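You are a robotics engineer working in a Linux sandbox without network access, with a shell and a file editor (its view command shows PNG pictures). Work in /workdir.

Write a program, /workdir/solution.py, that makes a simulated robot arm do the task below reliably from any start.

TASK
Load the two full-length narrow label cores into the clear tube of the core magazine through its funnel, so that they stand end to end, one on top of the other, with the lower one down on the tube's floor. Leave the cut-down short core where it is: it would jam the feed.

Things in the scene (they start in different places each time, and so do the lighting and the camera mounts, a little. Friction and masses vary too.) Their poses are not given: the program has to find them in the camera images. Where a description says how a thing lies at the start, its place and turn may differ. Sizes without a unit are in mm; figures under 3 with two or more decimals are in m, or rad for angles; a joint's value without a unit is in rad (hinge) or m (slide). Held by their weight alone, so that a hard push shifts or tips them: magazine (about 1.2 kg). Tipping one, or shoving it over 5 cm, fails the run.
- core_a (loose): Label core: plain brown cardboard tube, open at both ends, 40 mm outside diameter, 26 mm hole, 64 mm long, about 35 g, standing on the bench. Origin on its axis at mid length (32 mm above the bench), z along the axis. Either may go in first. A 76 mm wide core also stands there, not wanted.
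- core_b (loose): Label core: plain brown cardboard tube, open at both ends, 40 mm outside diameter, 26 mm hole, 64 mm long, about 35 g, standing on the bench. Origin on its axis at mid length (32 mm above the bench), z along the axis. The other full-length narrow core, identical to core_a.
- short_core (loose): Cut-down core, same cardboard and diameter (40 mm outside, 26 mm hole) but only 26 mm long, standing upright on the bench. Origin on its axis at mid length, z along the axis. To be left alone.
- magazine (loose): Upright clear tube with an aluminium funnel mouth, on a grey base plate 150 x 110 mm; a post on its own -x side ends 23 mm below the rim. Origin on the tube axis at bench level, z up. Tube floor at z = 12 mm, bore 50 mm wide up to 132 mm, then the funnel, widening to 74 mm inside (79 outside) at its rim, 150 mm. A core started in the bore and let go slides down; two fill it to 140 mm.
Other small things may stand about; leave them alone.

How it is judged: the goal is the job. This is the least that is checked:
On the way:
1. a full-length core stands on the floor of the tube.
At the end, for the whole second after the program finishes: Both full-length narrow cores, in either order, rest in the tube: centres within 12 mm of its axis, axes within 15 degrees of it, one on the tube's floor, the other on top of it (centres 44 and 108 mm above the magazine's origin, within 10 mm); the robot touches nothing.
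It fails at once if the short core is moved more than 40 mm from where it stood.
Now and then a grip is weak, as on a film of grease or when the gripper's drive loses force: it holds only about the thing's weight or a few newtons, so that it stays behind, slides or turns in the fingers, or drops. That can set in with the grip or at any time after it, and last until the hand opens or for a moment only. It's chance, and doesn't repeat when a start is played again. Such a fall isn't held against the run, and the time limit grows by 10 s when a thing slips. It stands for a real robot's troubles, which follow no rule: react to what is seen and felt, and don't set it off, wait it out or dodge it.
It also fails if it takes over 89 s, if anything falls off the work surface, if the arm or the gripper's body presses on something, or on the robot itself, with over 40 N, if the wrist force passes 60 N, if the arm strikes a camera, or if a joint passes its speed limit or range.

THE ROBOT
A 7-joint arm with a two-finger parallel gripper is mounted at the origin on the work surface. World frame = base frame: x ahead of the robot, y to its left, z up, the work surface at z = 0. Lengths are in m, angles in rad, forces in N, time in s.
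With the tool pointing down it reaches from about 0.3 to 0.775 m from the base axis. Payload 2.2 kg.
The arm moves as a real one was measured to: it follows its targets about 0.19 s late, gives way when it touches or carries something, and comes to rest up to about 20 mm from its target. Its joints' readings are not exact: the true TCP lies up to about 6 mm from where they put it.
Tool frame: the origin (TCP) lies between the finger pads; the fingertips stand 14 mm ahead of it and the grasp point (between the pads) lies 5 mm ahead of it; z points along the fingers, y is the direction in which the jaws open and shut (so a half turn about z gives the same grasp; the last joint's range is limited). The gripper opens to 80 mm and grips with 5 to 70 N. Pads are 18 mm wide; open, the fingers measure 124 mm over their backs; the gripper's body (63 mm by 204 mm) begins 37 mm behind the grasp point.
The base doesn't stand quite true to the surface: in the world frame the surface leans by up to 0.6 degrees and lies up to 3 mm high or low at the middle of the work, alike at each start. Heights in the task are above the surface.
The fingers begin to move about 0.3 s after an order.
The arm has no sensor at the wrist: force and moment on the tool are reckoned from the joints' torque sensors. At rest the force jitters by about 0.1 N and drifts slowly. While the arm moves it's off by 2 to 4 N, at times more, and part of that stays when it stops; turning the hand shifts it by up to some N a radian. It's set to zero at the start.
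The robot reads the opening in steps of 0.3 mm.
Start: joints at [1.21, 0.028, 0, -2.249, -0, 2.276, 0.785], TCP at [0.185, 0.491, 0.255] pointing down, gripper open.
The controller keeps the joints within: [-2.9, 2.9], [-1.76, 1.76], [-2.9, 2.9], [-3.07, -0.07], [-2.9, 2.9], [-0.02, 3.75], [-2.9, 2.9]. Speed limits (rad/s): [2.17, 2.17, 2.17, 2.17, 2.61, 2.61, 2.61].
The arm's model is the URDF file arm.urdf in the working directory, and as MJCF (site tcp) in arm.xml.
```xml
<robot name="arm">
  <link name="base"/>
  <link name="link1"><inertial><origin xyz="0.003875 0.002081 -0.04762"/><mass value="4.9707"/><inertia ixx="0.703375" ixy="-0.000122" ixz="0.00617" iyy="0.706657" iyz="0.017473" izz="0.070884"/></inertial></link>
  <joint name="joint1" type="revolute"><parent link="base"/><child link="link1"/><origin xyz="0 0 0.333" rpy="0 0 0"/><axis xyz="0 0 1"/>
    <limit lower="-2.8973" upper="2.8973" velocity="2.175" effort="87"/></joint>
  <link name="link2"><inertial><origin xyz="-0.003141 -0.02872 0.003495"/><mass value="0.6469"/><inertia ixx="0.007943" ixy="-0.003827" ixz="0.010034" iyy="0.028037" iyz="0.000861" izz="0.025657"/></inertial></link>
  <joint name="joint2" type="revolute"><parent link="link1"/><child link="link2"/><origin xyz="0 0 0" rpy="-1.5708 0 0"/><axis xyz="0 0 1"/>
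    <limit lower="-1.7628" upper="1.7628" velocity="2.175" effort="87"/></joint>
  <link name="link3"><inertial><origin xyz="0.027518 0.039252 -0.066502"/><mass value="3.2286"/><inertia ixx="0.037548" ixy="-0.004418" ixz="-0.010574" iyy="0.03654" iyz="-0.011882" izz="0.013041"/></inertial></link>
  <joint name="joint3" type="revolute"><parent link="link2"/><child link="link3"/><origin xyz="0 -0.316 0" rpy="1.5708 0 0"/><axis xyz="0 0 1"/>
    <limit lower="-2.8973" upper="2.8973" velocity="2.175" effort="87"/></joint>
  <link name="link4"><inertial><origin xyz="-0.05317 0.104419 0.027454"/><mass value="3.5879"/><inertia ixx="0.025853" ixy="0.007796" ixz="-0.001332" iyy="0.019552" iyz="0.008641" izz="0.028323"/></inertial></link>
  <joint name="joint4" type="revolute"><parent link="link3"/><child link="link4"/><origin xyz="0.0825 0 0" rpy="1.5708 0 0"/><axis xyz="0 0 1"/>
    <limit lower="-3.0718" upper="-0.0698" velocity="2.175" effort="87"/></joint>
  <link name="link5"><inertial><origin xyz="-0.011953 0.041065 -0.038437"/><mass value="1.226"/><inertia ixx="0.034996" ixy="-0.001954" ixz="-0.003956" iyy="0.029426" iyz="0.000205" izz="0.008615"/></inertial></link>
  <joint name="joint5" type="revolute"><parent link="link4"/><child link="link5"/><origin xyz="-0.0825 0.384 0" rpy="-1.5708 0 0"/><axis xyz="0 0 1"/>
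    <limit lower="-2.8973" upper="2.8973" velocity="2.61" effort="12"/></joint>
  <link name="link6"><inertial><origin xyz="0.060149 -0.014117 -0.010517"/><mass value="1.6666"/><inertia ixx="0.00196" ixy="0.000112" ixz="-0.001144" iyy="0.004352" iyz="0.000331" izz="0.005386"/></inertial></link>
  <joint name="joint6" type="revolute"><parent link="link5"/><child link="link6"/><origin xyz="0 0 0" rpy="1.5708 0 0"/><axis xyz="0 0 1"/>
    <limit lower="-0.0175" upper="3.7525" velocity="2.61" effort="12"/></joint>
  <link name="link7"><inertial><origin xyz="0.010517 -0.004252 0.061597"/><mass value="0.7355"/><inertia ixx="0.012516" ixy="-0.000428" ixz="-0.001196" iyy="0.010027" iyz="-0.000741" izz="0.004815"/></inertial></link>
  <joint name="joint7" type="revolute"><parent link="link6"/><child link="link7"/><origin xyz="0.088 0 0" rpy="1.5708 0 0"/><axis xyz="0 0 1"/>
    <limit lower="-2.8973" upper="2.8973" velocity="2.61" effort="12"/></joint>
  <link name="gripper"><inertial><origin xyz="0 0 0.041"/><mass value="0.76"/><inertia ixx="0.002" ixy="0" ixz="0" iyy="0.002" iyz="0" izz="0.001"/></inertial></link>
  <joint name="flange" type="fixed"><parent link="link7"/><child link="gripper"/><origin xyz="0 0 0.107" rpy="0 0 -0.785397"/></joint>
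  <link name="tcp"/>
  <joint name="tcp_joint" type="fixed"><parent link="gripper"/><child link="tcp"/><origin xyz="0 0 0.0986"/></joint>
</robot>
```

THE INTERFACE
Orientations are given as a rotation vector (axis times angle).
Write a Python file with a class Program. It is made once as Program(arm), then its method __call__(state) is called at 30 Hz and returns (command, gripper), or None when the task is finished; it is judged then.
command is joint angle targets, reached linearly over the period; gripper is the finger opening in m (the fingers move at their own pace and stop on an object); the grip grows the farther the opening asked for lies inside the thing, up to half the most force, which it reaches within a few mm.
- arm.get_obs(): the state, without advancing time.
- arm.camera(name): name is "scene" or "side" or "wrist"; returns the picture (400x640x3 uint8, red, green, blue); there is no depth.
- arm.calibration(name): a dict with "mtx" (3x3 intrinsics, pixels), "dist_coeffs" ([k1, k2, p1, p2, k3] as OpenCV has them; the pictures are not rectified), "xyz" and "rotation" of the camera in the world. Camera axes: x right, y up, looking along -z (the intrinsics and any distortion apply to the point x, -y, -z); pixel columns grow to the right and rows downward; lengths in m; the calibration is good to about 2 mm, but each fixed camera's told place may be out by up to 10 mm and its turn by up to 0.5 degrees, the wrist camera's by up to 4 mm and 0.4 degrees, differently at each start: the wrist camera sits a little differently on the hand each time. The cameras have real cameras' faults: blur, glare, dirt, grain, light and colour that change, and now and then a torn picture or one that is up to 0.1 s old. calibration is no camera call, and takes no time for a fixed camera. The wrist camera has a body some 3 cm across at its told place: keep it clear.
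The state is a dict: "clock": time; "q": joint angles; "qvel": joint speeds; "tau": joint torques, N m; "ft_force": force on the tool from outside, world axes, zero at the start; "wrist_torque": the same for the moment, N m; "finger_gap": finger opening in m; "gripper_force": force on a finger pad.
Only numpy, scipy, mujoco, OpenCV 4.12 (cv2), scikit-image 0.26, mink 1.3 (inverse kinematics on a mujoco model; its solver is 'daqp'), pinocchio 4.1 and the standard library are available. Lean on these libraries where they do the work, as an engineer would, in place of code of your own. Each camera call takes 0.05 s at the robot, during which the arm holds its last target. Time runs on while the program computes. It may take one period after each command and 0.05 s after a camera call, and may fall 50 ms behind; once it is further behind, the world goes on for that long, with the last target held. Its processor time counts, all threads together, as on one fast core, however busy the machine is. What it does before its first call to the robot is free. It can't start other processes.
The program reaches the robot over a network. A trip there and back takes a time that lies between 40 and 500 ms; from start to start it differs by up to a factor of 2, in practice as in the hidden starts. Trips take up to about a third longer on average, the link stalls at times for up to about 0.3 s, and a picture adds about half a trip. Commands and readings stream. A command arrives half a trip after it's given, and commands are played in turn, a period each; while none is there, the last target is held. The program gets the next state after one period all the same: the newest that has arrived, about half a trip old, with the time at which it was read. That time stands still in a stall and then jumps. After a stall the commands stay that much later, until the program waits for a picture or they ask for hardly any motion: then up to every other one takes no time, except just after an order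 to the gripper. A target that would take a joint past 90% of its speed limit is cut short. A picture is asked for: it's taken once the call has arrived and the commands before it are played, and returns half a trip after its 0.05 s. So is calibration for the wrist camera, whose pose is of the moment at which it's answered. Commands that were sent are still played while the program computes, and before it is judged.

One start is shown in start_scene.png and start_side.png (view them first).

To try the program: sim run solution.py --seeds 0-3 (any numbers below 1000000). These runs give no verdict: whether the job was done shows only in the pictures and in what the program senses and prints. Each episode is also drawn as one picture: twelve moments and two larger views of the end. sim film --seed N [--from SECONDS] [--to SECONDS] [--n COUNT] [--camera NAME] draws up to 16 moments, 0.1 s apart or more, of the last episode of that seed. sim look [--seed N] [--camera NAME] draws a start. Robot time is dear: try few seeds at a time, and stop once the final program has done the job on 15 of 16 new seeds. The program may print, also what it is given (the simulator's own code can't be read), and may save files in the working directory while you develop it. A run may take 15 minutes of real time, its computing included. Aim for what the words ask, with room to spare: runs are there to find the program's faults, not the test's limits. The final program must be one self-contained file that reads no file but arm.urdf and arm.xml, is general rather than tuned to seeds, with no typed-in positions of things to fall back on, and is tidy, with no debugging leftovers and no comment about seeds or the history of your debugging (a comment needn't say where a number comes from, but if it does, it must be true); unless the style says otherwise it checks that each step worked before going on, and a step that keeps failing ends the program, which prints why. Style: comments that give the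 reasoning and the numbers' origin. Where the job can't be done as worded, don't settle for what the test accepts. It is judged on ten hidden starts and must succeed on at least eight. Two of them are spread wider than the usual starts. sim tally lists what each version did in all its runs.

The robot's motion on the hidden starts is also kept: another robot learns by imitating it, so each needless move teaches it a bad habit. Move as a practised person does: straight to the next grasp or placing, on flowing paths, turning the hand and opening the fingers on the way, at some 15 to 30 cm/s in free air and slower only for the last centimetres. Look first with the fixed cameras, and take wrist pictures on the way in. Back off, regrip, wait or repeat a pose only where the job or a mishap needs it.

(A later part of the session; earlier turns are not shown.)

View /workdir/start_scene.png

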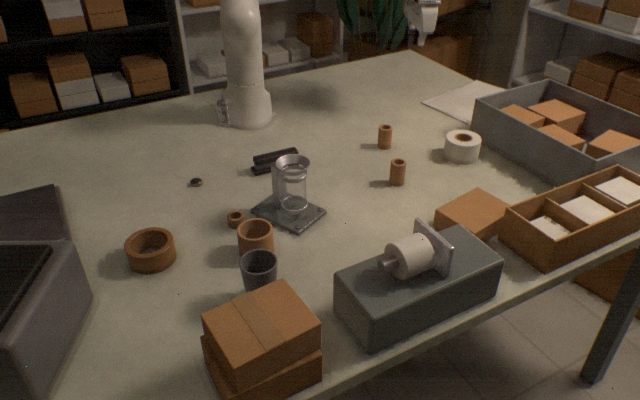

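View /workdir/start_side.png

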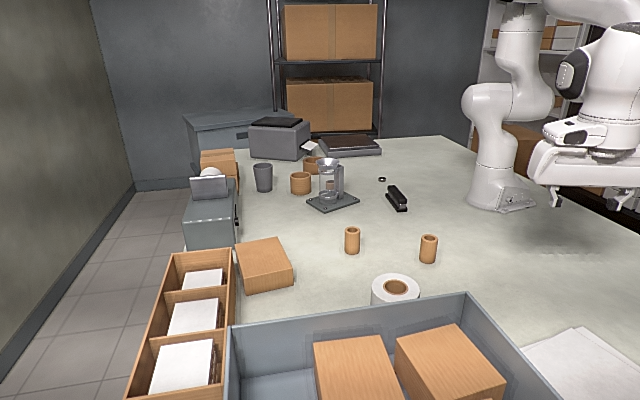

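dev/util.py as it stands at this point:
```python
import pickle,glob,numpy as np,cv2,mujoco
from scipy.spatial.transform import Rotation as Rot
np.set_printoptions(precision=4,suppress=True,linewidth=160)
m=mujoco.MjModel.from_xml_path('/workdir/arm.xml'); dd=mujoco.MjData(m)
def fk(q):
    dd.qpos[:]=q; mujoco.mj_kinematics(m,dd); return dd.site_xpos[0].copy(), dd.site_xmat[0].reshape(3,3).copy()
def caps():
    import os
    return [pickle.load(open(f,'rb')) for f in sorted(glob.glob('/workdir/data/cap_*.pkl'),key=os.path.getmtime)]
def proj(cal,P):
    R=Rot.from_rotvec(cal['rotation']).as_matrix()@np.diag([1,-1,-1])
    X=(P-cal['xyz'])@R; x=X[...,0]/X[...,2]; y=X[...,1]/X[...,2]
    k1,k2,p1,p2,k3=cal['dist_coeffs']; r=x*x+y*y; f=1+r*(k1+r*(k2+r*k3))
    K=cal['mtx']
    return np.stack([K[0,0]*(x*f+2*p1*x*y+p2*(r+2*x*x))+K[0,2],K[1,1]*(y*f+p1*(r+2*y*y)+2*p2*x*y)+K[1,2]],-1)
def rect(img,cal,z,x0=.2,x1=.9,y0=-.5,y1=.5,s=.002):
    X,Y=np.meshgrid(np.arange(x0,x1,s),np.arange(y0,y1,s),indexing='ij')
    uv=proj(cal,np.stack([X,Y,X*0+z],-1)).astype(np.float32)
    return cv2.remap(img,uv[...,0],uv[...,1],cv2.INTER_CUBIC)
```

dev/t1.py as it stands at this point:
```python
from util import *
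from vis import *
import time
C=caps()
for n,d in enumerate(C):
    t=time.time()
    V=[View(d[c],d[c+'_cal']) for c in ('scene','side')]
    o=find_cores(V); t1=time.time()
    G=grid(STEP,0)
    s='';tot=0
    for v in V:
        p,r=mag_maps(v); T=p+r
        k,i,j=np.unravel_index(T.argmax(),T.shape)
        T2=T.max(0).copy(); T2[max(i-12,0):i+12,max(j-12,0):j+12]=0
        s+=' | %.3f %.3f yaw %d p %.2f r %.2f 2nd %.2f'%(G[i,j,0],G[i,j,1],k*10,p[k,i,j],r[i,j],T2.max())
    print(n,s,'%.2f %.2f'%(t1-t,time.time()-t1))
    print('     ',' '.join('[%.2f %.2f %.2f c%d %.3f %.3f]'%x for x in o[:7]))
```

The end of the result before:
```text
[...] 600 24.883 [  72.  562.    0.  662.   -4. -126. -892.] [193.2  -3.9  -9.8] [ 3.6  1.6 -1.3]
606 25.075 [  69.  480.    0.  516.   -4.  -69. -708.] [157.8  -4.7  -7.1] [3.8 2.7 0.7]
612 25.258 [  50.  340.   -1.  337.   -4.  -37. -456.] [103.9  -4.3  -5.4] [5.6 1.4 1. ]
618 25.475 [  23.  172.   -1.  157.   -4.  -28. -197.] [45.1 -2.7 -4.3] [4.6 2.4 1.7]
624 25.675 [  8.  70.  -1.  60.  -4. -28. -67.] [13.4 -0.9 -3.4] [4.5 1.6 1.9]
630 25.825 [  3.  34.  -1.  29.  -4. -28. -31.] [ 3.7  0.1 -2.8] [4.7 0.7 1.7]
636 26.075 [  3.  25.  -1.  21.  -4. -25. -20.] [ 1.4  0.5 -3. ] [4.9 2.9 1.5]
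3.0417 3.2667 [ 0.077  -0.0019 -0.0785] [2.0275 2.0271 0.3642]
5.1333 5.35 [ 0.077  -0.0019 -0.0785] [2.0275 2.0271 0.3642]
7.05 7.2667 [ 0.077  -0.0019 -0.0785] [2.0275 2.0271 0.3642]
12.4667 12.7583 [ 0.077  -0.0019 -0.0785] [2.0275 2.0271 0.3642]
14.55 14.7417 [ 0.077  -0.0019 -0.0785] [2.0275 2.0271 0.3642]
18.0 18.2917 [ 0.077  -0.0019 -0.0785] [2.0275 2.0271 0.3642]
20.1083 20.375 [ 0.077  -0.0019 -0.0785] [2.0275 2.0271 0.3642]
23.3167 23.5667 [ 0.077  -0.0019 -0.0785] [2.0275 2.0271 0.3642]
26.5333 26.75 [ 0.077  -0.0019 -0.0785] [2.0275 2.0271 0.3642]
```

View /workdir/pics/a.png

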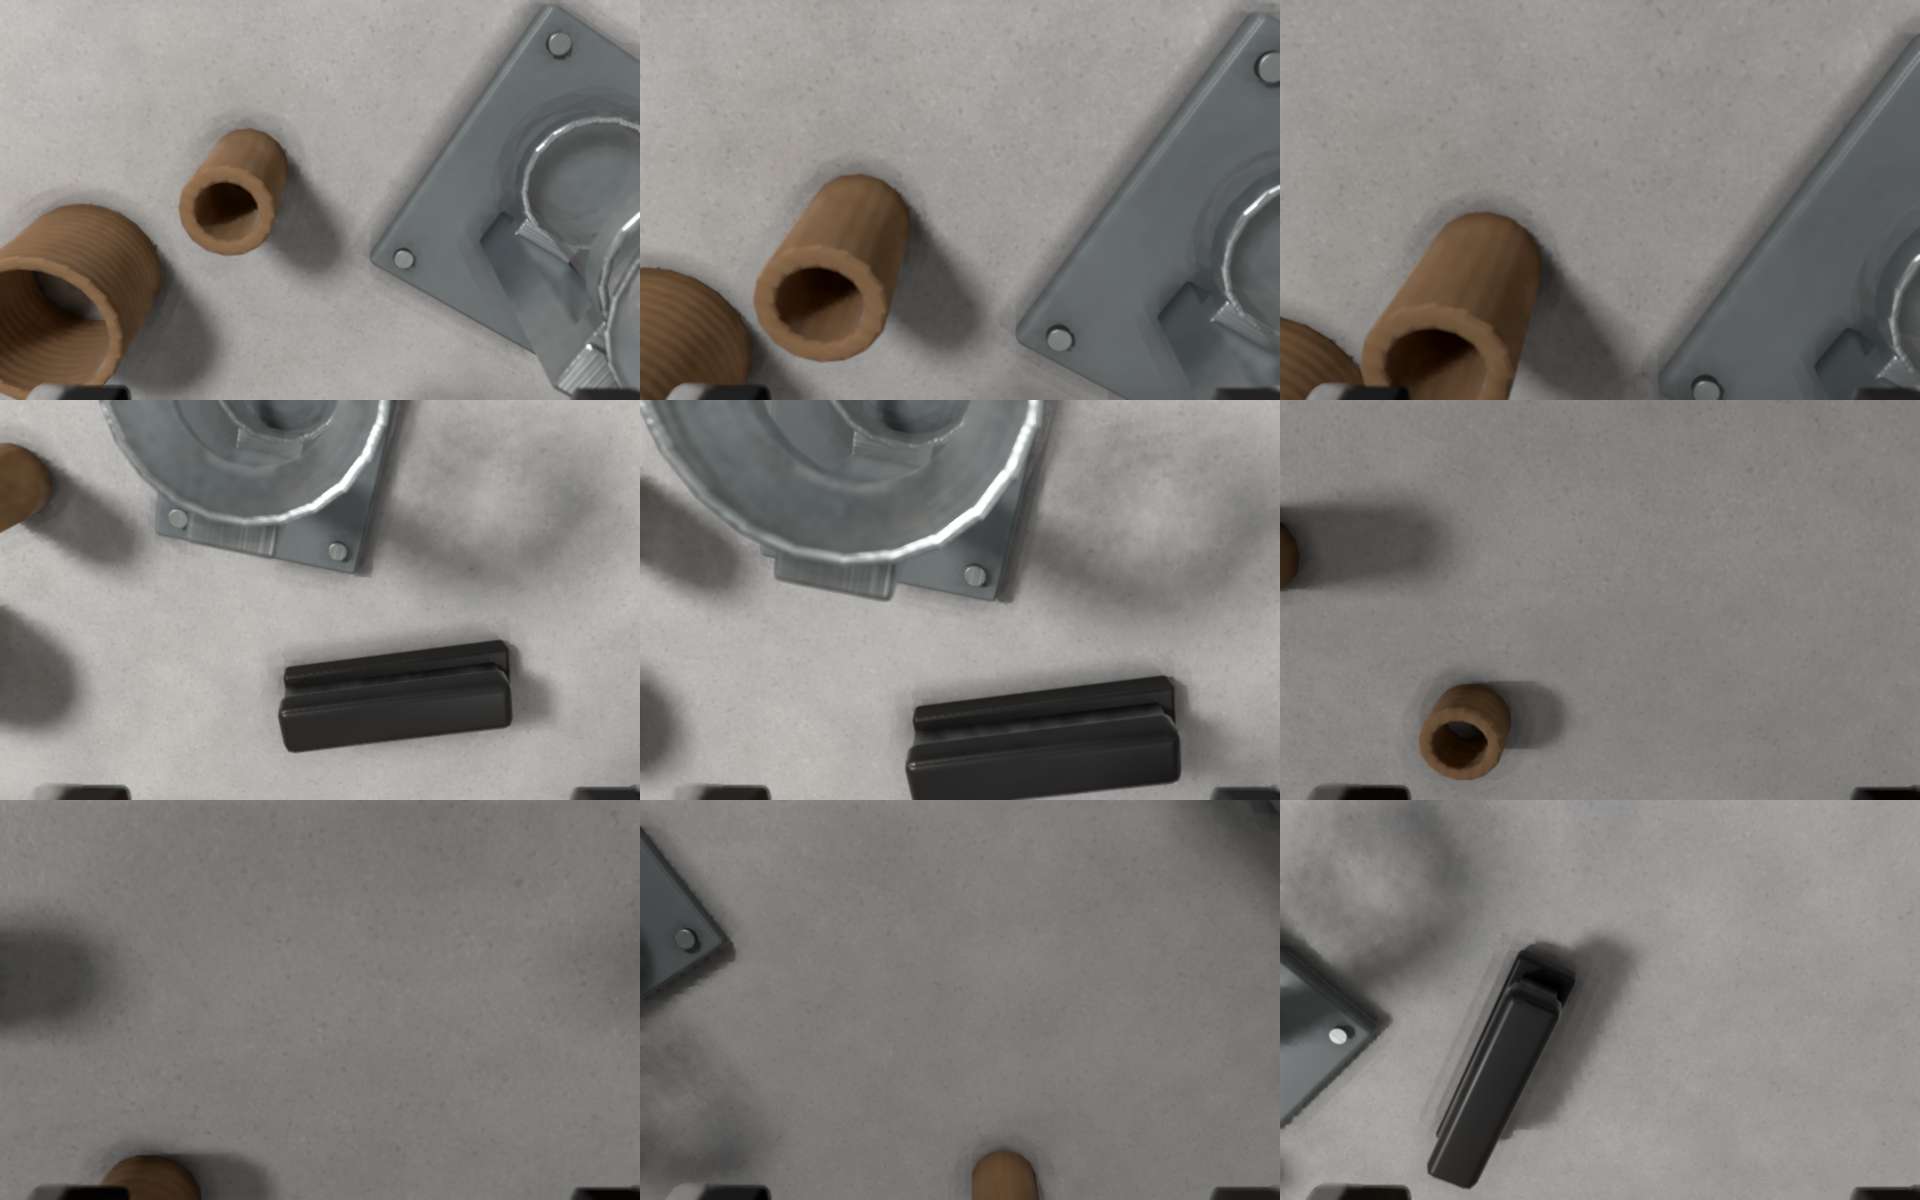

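```bash
cd /workdir/dev; cat > dyn.py <<'E'
from util import *
log,pics=pickle.load(open('../data/survey.pkl','rb'))
def J(q):
    dd.qpos[:]=q; mujoco.mj_forward(m,dd); j=np.zeros((6,7)); mujoco.mj_jacSite(m,dd,j[:3],j[3:],0); return j
Q=np.array([s['q'] for s,_ in log]); T=np.array([s['clock'] for s,_ in log])
for i in (83,128,311,353,437,482,560,638):
    st,q=log[i]; j=J(q)
    sg=[]
    for k in range(7):
        b=i
        while b>0 and abs(Q[b,k]-Q[i,k])<0.002: b-=1
        sg.append(int(np.sign(Q[i,k]-Q[b,k])))
    K=np.diag([40,30,50,25,35,25,10.])+j.T@np.diag([750,750,750,15,15,15.])@j
    K2=np.diag([40,30,50,25,35,25,10.])+j.T@np.diag([400,400,400,15,15,15.])@j
    print(i,sg,np.round(K@(q-st['q']),2),np.round(K2@(q-st['q']),2))
E
python dyn.py
```

```text
83 [-1, 1, -1, 1, -1, 1, -1] [ 0.39 -2.07  0.99  3.08  0.36  0.77  0.53] [-0.01 -1.09  0.58  1.85  0.29  0.34  0.53]
128 [-1, 1, -1, -1, 1, 1, -1] [ 0.45 -4.16  1.09  3.09  0.35  1.45  0.53] [ 0.02 -2.59  0.64  1.72  0.31  1.05  0.53]
311 [-1, -1, 1, -1, -1, 1, -1] [ 0.58 -2.63  0.95  0.14  0.07  0.75 -0.37] [ 0.36 -1.99  0.73 -0.04  0.02  0.85 -0.37]
353 [-1, 1, 1, -1, -1, 1, -1] [ 0.57 -2.36  0.94  1.99  0.02  1.29 -0.36] [ 0.35 -1.58  0.73  1.13 -0.01  1.04 -0.36]
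437 [-1, 1, 1, 1, -1, -1, -1] [ 0.45 -2.27  0.97  2.48  0.15 -0.57 -0.22] [ 0.21 -1.07  0.72  1.48  0.11 -0.84 -0.22]
482 [-1, 1, 1, 1, -1, 1, -1] [ 0.45 -4.15  0.98  3.22  0.12  1.34 -0.21] [ 0.21 -2.49  0.73  1.82  0.09  0.92 -0.21]
560 [1, 1, 1, 1, -1, -1, -1] [-0.76 -2.61 -1.06  2.95 -0.2  -0.54 -0.41] [-0.27 -1.18 -0.6   1.83 -0.11 -0.83 -0.41]
638 [-1, -1, -1, -1, -1, 1, 1] [-0.73 -1.97 -0.52  0.47  0.31  1.06  0.54] [-0.62 -1.62 -0.43  0.22  0.34  1.06  0.54]
```

```bash
cd /workdir/dev; cat > dyn.py <<'E'
from util import *
from scipy.optimize import least_squares
log,pics=pickle.load(open('../data/survey.pkl','rb'))
T=np.array([s['clock'] for s,_ in log]); Q=np.array([s['q'] for s,_ in log]); V=np.array([s['qvel'] for s,_ in log]); C=np.array([q for _,q in log])
cuts=[0]+[int(np.searchsorted(T,p[2]['clock']-1e-6)) for p in pics]
print(cuts)
segs=[(cuts[i],cuts[i+1]) for i in (0,1,4,5,6,8)]
KQ=np.array([40,30,50,25,35,25,10.])
D=[]
for a,b in segs:
    t,u=np.unique(T[a:b],return_index=True); q=Q[a:b][u]; v=V[a:b][u]
    from scipy.interpolate import UnivariateSpline as US
    acc=np.gradient(v,t,axis=0); acc=cv2.blur(acc,(1,3))
    Js=[];In=[];G=[]
    for qq,vv,aa in zip(q,v,acc):
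        dd.qpos[:]=qq; dd.qvel[:]=0; mujoco.mj_forward(m,dd); j=np.zeros((6,7)); mujoco.mj_jacSite(m,dd,j[:3],j[3:],0)
        M=np.zeros(7); mujoco.mj_mulM(m,dd,M,aa); Js.append(j); In.append(M)
    D.append((t,q,v,np.array(Js),np.array(In),C[a:b],np.median(T[a:b]-np.arange(b-a)/30)))
def res(x):
    kx,kr,dx,dr=x[:4]; dq=x[4:11]; fc=x[11:18]; b=x[18:25]; w=x[25]; out=[]
    for (t,q,v,J,In,c,t0),dl in zip(D,x[26:]):
        tc=t0+dl+np.arange(len(c))/30
        e=np.stack([np.interp(t,tc,c[:,k]) for k in range(7)],1)-q
        F=np.einsum('nij,nj->ni',J,e)*np.repeat([kx,kr],3)-np.einsum('nij,nj->ni',J,v)*np.repeat([dx,dr],3); F[:,2]-=w
        r=KQ*e-dq*v+np.einsum('nij,ni->nj',J,F)-fc*np.sign(v)-b-In
        out.append(r[abs(v)>0.015])
    return np.concatenate(out)
x=np.r_[400,15,37,2,[4,6,5,5,3,2,1],[.5]*7,[0]*7,0,[.2]*len(D)]
s=least_squares(res,x,loss='soft_l1',f_scale=.2,x_scale='jac'); x=s.x
print(x[:4],x[4:11],x[11:18],x[18:25],x[25],x[26:],np.std(s.fun),np.median(abs(s.fun)),sep='\n')
E
python dyn.py
```

```text
[0, 85, 130, 169, 313, 355, 439, 484, 562, 639]
[264.1601  10.8156  29.0513   0.9293]
[  7.9445   5.043  170.2437   5.694  -25.4176   2.5998   1.4736]
[ -0.2407   0.9831 -24.4923   0.7552 -14.1188   0.7625   0.194 ]
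[ -0.6674  -1.9564 -21.7376   1.305   19.3589   0.146    0.2536]
-1.5541321052192179
[0.3437 0.3287 0.3336 0.3381 0.289  0.4667]
0.3913024602029744
0.12422408990296094
```

```bash
cd /workdir; cat > dev/p1.py <<'E'
"""Load the two full-length label cores into the core magazine.

The fixed cameras give every place to a centimetre or two. One wrist picture above a core
fixes the grasp; one above the funnel shows the held core and the rim together, so that the
errors of the camera's mount and of the joint readings cancel. Lengths are in m.
"""
from collections import namedtuple
from functools import cached_property

import cv2
import mink
import mujoco
import numpy as np
from scipy import ndimage, optimize, signal
from scipy.spatial.transform import Rotation

cv2.setNumThreads(1)  # all threads' time is charged, so more of them gain nothing

# Sizes from the task's description.
CORE_R, HOLE_R, CORE_LEN = 0.020, 0.013, 0.064
FLOOR_Z, BORE_R, THROAT_Z = 0.012, 0.025, 0.132
RIM_Z, RIM_R, MOUTH_R = 0.150, 0.0395, 0.037
PLATE = (0.150, 0.110)
PAD, TIP, PALM = 0.005, 0.014, -0.032  # pad centre, fingertips and body along the tool's z
RATE, ARM_LAG = 30, 0.19
# Measured in the pictures: the plate's centre lies this far from the tube, on the post's side.
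PLATE_OFFSET = 0.020

UP = np.array([0.0, 0.0, 1.0])
CELL = 0.004  # search grid on the bench: about two pixels of a fixed camera

Core = namedtuple("Core", "centre axis")


def unit(v):
    return v / np.maximum(np.linalg.norm(v, axis=-1, keepdims=True), 1e-9)


def heading(angle):
    return np.array([np.cos(angle), np.sin(angle), 0.0])


def grid(centre, half_sides, step):
    """Points on a level rectangle, indexed [x, y]."""
    x, y = (np.arange(-h, h + step / 2, step) for h in half_sides)
    return centre + np.stack(np.broadcast_arrays(x[:, None], y[None], 0.0), -1)


BENCH = grid(np.array([0.48, 0.0, 0.0]), (0.40, 0.60), CELL)  # covers the reach ahead of the arm
RANGE = np.hypot(BENCH[..., 0], BENCH[..., 1])
REACHABLE = (RANGE > 0.28) & (RANGE < 0.79)


# ---------------------------------------------------------------------------- pictures

class View:
    """A picture and its camera. The columns of `axes` point right, down and ahead."""

    def __init__(self, image, calibration, eye, axes, close_up=False):
        self.mtx, self.dist = calibration["mtx"], calibration["dist_coeffs"]
        self.eye, self.axes, self.close_up = eye, axes, close_up
        # Logarithms turn changes of the light's strength and colour into mere offsets.
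        self.log = np.log(cv2.GaussianBlur(image.astype(np.float32), (0, 0), 0.8) + 8)
        self.grey = self.log @ np.full(3, 1 / 3, np.float32)

    def project(self, points):
        """Pixels of world points, by OpenCV's lens model (projectPoints is too slow here)."""
        local = ((points - self.eye) @ self.axes).astype(np.float32)
        depth = np.maximum(local[..., 2], 1e-3)
        x, y = local[..., 0] / depth, local[..., 1] / depth
        k1, k2, p1, p2, k3 = map(float, self.dist)
        r2 = np.minimum(x * x + y * y, 1.5)  # the polynomial folds back far outside the picture
        gain = 1 + r2 * (k1 + r2 * (k2 + r2 * k3))
        u = x * gain + 2 * p1 * x * y + p2 * (r2 + 2 * x * x)
        v = y * gain + 2 * p2 * x * y + p1 * (r2 + 2 * y * y)
        (fx, _, cx), (_, fy, cy) = self.mtx[:2].tolist()
        return np.stack([fx * u + cx, fy * v + cy], -1)

    def at(self, layer, points, outside=np.nan):
        return sample(layer, self.project(points), outside)

    def background(self, layer, percentile):
        """The bench's value of a layer; it drifts across a fixed camera's wide view."""
        small = cv2.resize(layer, (40, 25), interpolation=cv2.INTER_AREA)
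        if self.close_up:
            return np.float32(np.percentile(small, percentile))
        small = ndimage.percentile_filter(small, percentile, size=9, mode="mirror")
        return cv2.resize(cv2.GaussianBlur(small, (0, 0), 1.0), layer.shape[::-1])

    @cached_property
    def warmth(self):
        """log(red / blue) above the bench's: near 1 on cardboard, down to 0.2 under glare."""
        ratio = cv2.GaussianBlur(self.log[..., 0] - self.log[..., 2], (0, 0), 0.7)
        return ratio - self.background(ratio, 35)

    @cached_property
    def cardboard(self):
        """Soft mask, cut at half the warmth nearby so that glare doesn't shrink a core."""
        size, least, most = (41, 0.3, 0.8) if self.close_up else (13, 0.18, 1.0)
        level = cv2.dilate(cv2.blur(self.warmth, (5, 5)), np.ones((size, size)))
        return np.clip((self.warmth / np.clip(level, least, most) - 0.3) / 0.4, 0, 1)

    @cached_property
    def clutter(self):
        """Soft mask of what isn't bare bench: brown, darker than a shadow, or edged."""
        dark = np.clip((self.background(self.grey, 80) - self.grey - 0.3) / 0.25, 0, 1)
        slope = np.hypot(*np.gradient(cv2.GaussianBlur(self.grey, (0, 0), 1.0)))
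        edged = cv2.morphologyEx(np.clip(slope / 0.03 - 0.7, 0, 0.6), cv2.MORPH_CLOSE, np.ones((9, 9)))
        return cv2.GaussianBlur(np.maximum.reduce([dark, edged, self.cardboard]), (0, 0), 2.0)


def sample(layer, pixels, outside=np.nan):
    rows = pixels.reshape(-1, pixels.shape[-2], 2).astype(np.float32)
    values = [cv2.remap(layer, rows[i:i + 30000], None, cv2.INTER_LINEAR, borderValue=outside)
              for i in range(0, len(rows), 30000)]  # remap takes fewer than 2**15 rows
    return np.concatenate(values).reshape(pixels.shape[:-1])


def camera_pose(calibration):
    axes = Rotation.from_rotvec(calibration["rotation"]).as_matrix() * [1, -1, -1]
    return np.asarray(calibration["xyz"]), axes


def outline(eye, centres, axis, grow=0.0, n=6):
    """Silhouette of a core enlarged by `grow`: n points each on end, side, other end, other side."""
    ray = centres - eye
    along = (ray @ axis)[..., None]
    away = unit(ray - along * axis)
    radius, half = CORE_R + grow, CORE_LEN / 2 + grow
    turn, span, one = np.linspace(0.25, np.pi - 0.25, n), np.linspace(-0.9, 0.9, n), np.ones(n)
    # An end that faces the eye is bounded by its far arc, one that faces away by its near arc.
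    arcs = [-np.sign(along + half) * np.sin(turn), np.sign(along - half) * np.sin(turn)]
    deep = np.concatenate([arcs[0], 0 * arcs[0], arcs[1], 0 * arcs[1]], -1)
    wide = np.r_[np.cos(turn), one, np.cos(turn), -one]
    long = np.r_[one, span, -one, span]
    return (centres[..., None, :] + half * long[:, None] * axis + radius * (
        wide[:, None] * np.cross(axis, away)[..., None, :] + deep[..., None] * away[..., None, :]))


def core_match(view, centres, axis, band):
    """How well (0 to 1) a core at each centre explains the cardboard in a view.

    It must be brown all round just inside its outline, which a short core isn't, and free on
    both sides at once just outside, which no part of a wider thing is.
    """
    inside = view.at(view.cardboard, outline(view.eye, centres, axis, -band), 0.5)
    free = 1 - view.at(view.cardboard, outline(view.eye, centres, axis, 1.4 * band), 0.5)
    _, left, _, right = np.split(free, 4, axis=-1)
    return inside.mean(-1) ** 3 * (0.6 * free.mean(-1) + 0.4 * (left * right).mean(-1)) ** 2


# ---------------------------------------------------------------------------- fixed cameras

def paired_peaks(views, scores, count):
    """The best places on the bench by both views' score maps, as (score, place, cells).

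    The views disagree by up to 3 cm, mostly along their slanting lines of sight, so each is
    trusted chiefly across its own line of sight.
    """
    disc = cv2.getStructuringElement(cv2.MORPH_ELLIPSE, (11, 11))
    scores = [score * REACHABLE.astype(np.float32) for score in scores]
    peaks = []
    for _ in range(count):
        total = sum(cv2.dilate(score, disc) for score in scores)
        spot = BENCH.reshape(-1, 3)[total.argmax()]
        near = np.linalg.norm(BENCH - spot, axis=-1) < 0.026
        cells = [np.unravel_index((score * near).argmax(), near.shape) for score in scores]
        weights, pull = 1e-9 * np.eye(2), np.zeros(2)
        for view, score, cell in zip(views, scores, cells):
            sight = unit((spot - view.eye)[:2])
            weight = score[cell] ** 3 * (np.eye(2) - 0.75 * np.outer(sight, sight))
            weights, pull = weights + weight, pull + weight @ BENCH[cell][:2]
        place = np.r_[np.linalg.solve(weights, pull), 0.0]
        peaks.append((float(total.max()), place, cells))
        for score in scores:
            score[np.linalg.norm(BENCH - place, axis=-1) < 0.042] = 0  # two cores can't be closer
    return peaks


def find_cores(views, lying):
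    """Likely cores, best first, as (score, Core); standing ones, and lying ones if asked."""
    found = []
    lying_axes = [heading(angle) for angle in np.radians(np.arange(0, 180, 20))]
    for height, axes in [(CORE_LEN / 2, [UP]), (CORE_R, lying_axes)][:1 + lying]:
        centres, maps = BENCH + height * UP, []
        for view in views:
            brown = REACHABLE & (view.at(cv2.blur(view.cardboard, (9, 9)), centres, 0.0) > 0.45)
            brown &= view.at(cv2.blur(view.cardboard, (31, 31)), centres, 0.0) < 0.9  # not a box
            score = np.zeros((len(axes),) + brown.shape, np.float32)
            if brown.any():
                score[:, brown] = [core_match(view, centres[brown], axis, 0.005) for axis in axes]
            maps.append(score)
        for score, place, cells in paired_peaks(views, [m.max(0) for m in maps], 4):
            votes = sum(m[:, i, j] for m, (i, j) in zip(maps, cells))
            found.append((score, Core(place + height * UP, axes[votes.argmax()])))
    return sorted(found, key=lambda item: -item[0])


def level_edges(view, height):
    """Gradient of the picture redrawn on a level plane, with strong edges all counting alike."""
    plan = cv2.GaussianBlur(view.at(view.grey, BENCH + height * UP), (0, 0), 0.8)
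    dx, dy = np.nan_to_num(np.gradient(plan))
    return (dx + 1j * dy) / (np.hypot(dx, dy) + 0.03)


def find_magazine(views):
    """(score, origin) of the magazine: a dark plate on the bench with a ring 150 mm above it."""
    x, y, _ = grid(0.0, (0.096, 0.096), CELL).astype(np.float32).transpose(2, 0, 1)
    spot = x + 1j * y
    ring = np.exp(-((abs(spot) - RIM_R) / CELL) ** 2)
    ring = ring / ring.sum() * np.exp(2j * np.angle(spot))  # doubled angles: either contrast will do
    maps = []
    for view in views:
        edge = level_edges(view, RIM_Z) ** 2
        rim = cv2.filter2D(edge.real, -1, ring.real) + cv2.filter2D(edge.imag, -1, ring.imag)
        edge = level_edges(view, FLOOR_Z / 2)
        # Summing the divergence over the plate sums the outward gradient along its border.
        spread = np.gradient(edge.real, axis=0) + np.gradient(edge.imag, axis=1)
        plate = np.zeros_like(rim)
        for angle in np.radians(np.arange(0, 180, 10)):
            local = spot * np.exp(-1j * angle)
            depth = np.minimum(PLATE[0] / 2 - abs(local.real), PLATE[1] / 2 - abs(local.imag))
            shape = np.clip(depth / CELL + 1, 0, 1).astype(np.float32)
            border = cv2.filter2D(spread, -1, shape) * CELL / (2 * sum(PLATE))
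            shift = np.round(heading(angle)[:2] * PLATE_OFFSET / CELL).astype(int)
            plate = np.maximum.reduce([plate, np.roll(border, shift, (0, 1)), np.roll(border, -shift, (0, 1))])
        maps.append(2 * np.sqrt(plate * np.maximum(rim, 0)).astype(np.float32))
    return paired_peaks(views, maps, 2)
E
cd dev; cat > t1.py <<'E'
from util import *
from p1 import *
import time
C=caps()
ims=[];hs=[]
for n,d in enumerate(C):
    t=time.time()
    V=[View(d[c],d[c+'_cal'],*camera_pose(d[c+'_cal'])) for c in ('scene','side')]
    o=find_cores(V,False); t1=time.time()
    M=find_magazine(V); t2=time.time()
    print(n,' '.join('M[%.2f %.3f %.3f]'%(s,*p[:2]) for s,p,_ in M),' '.join('[%.2f %.3f %.3f]'%(s,*c.centre[:2]) for s,c in o),'%.2f %.2f'%(t1-t,t2-t1),[round(np.linalg.norm((c.centre-M[0][1])[:2]),3) for s,c in o[:2]])
    im=d['scene'].copy()
    for k,(s,c) in enumerate(o[:2]):
        for u in V[0].project(outline(V[0].eye,c.centre,c.axis)): cv2.circle(im,tuple(map(int,u)),1,(0,255,0),-1)
    for a in np.arange(0,6.3,.4): cv2.circle(im,tuple(map(int,V[0].project(M[0][1]+RIM_Z*UP+RIM_R*heading(a)))),1,(255,0,0),-1)
    ims.append(im[90:310,130:514])
    h=[np.minimum(*[v.at(v.clutter,BENCH+z*UP,1.) for v in V]) for z in (.045,.09,.125)]
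    h=(np.stack(h,-1)*255).astype(np.uint8).copy()
    for s,c in o[:2]: cv2.circle(h,(int((c.centre[1]+.6)/CELL),int((c.centre[0]-.08)/CELL)),14,(0,255,0),1)
    hs.append(cv2.resize(h,(384,256)))
for nm,I in (('a',ims),('b',hs)): cv2.imwrite(f'../pics/{nm}.png',np.vstack([np.hstack(I[i:i+4]) for i in range(0,24,4)])[...,::-1])
E
OMP_NUM_THREADS=1 python t1.py
```

View /workdir/pics/a.png

View /workdir/pics/b.png

```text
0 M[1.71 0.489 -0.063] M[0.89 0.763 -0.100] [1.72 0.608 0.188] [0.99 0.460 -0.304] [0.37 0.452 -0.449] [0.29 0.406 0.177] 0.14 0.28 [np.float64(0.278), np.float64(0.242)]
1 M[1.52 0.623 0.088] M[1.09 0.577 0.124] [1.67 0.433 -0.107] [1.00 0.556 0.448] [0.41 0.535 -0.468] [0.36 0.497 -0.458] 0.10 0.27 [np.float64(0.273), np.float64(0.366)]
2 M[1.81 0.580 0.046] M[0.96 0.577 -0.109] [0.77 0.656 -0.240] [0.44 0.532 -0.232] [0.39 0.575 -0.415] [0.27 0.487 0.210] 0.10 0.26 [np.float64(0.295), np.float64(0.282)]
3 M[1.90 0.581 -0.082] M[1.33 0.555 -0.276] [1.35 0.450 -0.163] [0.96 0.615 -0.255] [0.53 0.456 -0.440] [0.27 0.427 0.249] 0.10 0.28 [np.float64(0.154), np.float64(0.176)]
4 M[1.41 0.613 0.060] M[1.02 0.544 -0.317] [1.24 0.492 0.227] [0.38 0.532 -0.236] [0.34 0.426 -0.411] [0.31 0.471 -0.414] 0.12 0.29 [np.float64(0.207), np.float64(0.307)]
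5 M[1.67 0.578 -0.157] M[1.04 0.572 0.530] [1.08 0.502 0.269] [0.82 0.548 -0.304] [0.41 0.459 -0.474] [0.29 0.583 0.300] 0.11 0.29 [np.float64(0.432), np.float64(0.15)]
6 M[1.43 0.680 0.013] M[0.97 0.603 0.046] [1.52 0.508 -0.229] [0.66 0.652 -0.136] [0.34 0.477 -0.457] [0.33 0.577 0.319] 0.09 0.25 [np.float64(0.297), np.float64(0.152)]
7 M[1.77 0.668 0.017] M[1.12 0.628 -0.269] [1.57 0.492 0.325] [1.48 0.618 0.198] [0.34 0.498 -0.449] [0.34 0.532 0.304] 0.09 0.24 [np.float64(0.354), np.float64(0.187)]
8 M[1.37 0.693 -0.020] M[1.11 0.504 0.397] [0.98 0.493 -0.356] [0.97 0.516 0.359] [0.35 0.483 -0.392] [0.32 0.604 -0.411] 0.09 0.23 [np.float64(0.391), np.float64(0.418)]
9 M[1.68 0.708 -0.036] M[1.24 0.563 -0.260] [1.57 0.575 0.287] [0.68 0.372 -0.256] [0.32 0.514 -0.371] [0.31 0.584 0.329] 0.10 0.25 [np.float64(0.349), np.float64(0.402)]
10 M[1.86 0.615 0.038] M[1.22 0.552 -0.256] [1.79 0.409 -0.125] [1.54 0.591 0.182] [0.36 0.332 -0.081] [0.33 0.514 -0.443] 0.09 0.24 [np.float64(0.262), np.float64(0.146)]
11 M[1.78 0.435 -0.125] M[1.12 0.484 -0.601] [1.05 0.587 -0.254] [0.80 0.536 -0.344] [0.38 0.479 -0.460] [0.25 0.617 0.268] 0.10 0.25 [np.float64(0.199), np.float64(0.242)]
12 M[1.54 0.616 0.061] M[1.06 0.764 -0.080] [1.09 0.506 0.235] [0.83 0.552 -0.220] [0.34 0.547 -0.474] [0.29 0.511 -0.435] 0.10 0.24 [np.float64(0.206), np.float64(0.288)]
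13 M[1.96 0.470 0.033] M[1.16 0.549 0.302] [1.32 0.527 0.171] [0.81 0.497 -0.364] [0.32 0.473 -0.439] [0.29 0.504 -0.484] 0.10 0.26 [np.float64(0.149), np.float64(0.398)]
14 M[1.70 0.543 0.061] M[1.06 0.493 0.049] [1.34 0.578 -0.217] [1.29 0.489 0.205] [0.38 0.612 -0.441] [0.38 0.573 -0.481] 0.10 0.25 [np.float64(0.281), np.float64(0.154)]
15 M[1.66 0.613 -0.006] M[1.19 0.545 -0.071] [1.76 0.557 0.291] [0.81 0.616 -0.232] [0.45 0.466 -0.438] [0.37 0.450 0.217] 0.10 0.24 [np.float64(0.302), np.float64(0.226)]
16 M[1.58 0.585 0.011] M[0.93 0.559 -0.260] [1.01 0.552 -0.140] [0.98 0.440 0.128] [0.29 0.636 -0.258] [0.25 0.586 -0.392] 0.09 0.25 [np.float64(0.155), np.float64(0.186)]
17 M[1.90 0.633 0.006] M[1.12 0.572 -0.156] [1.73 0.392 0.234] [0.98 0.584 -0.128] [0.33 0.523 -0.439] [0.32 0.563 -0.443] 0.09 0.27 [np.float64(0.332), np.float64(0.143)]
18 M[1.54 0.433 0.082] M[0.96 0.529 0.486] [1.42 0.560 0.328] [1.15 0.508 -0.241] [0.39 0.500 -0.284] [0.37 0.413 -0.470] 0.12 0.30 [np.float64(0.277), np.float64(0.331)]
19 M[1.78 0.599 -0.046] M[1.29 0.659 0.298] [1.00 0.415 -0.350] [1.00 0.692 -0.168] [0.33 0.468 -0.393] [0.32 0.383 0.023] 0.12 0.29 [np.float64(0.356), np.float64(0.154)]
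20 M[1.79 0.643 -0.002] M[1.05 0.599 0.022] [1.47 0.419 -0.156] [0.56 0.496 0.300] [0.42 0.508 -0.440] [0.28 0.638 -0.271] 0.11 0.27 [np.float64(0.272), np.float64(0.336)]
21 M[1.97 0.667 -0.086] M[1.15 0.586 -0.074] [1.21 0.408 -0.362] [1.19 0.596 0.240] [0.39 0.547 -0.481] [0.36 0.720 -0.204] 0.12 0.30 [np.float64(0.378), np.float64(0.333)]
22 M[1.98 0.542 -0.016] M[1.12 0.595 0.511] [1.19 0.600 0.316] [0.91 0.500 0.356] [0.34 0.514 -0.458] [0.30 0.594 -0.252] 0.11 0.27 [np.float64(0.337), np.float64(0.374)]
23 M[1.54 0.691 0.026] M[1.19 0.559 -0.274] [1.30 0.512 0.220] [1.23 0.488 0.316] [0.31 0.545 -0.447] [0.27 0.712 0.183] 0.12 0.25 [np.float64(0.264), np.float64(0.354)]
```

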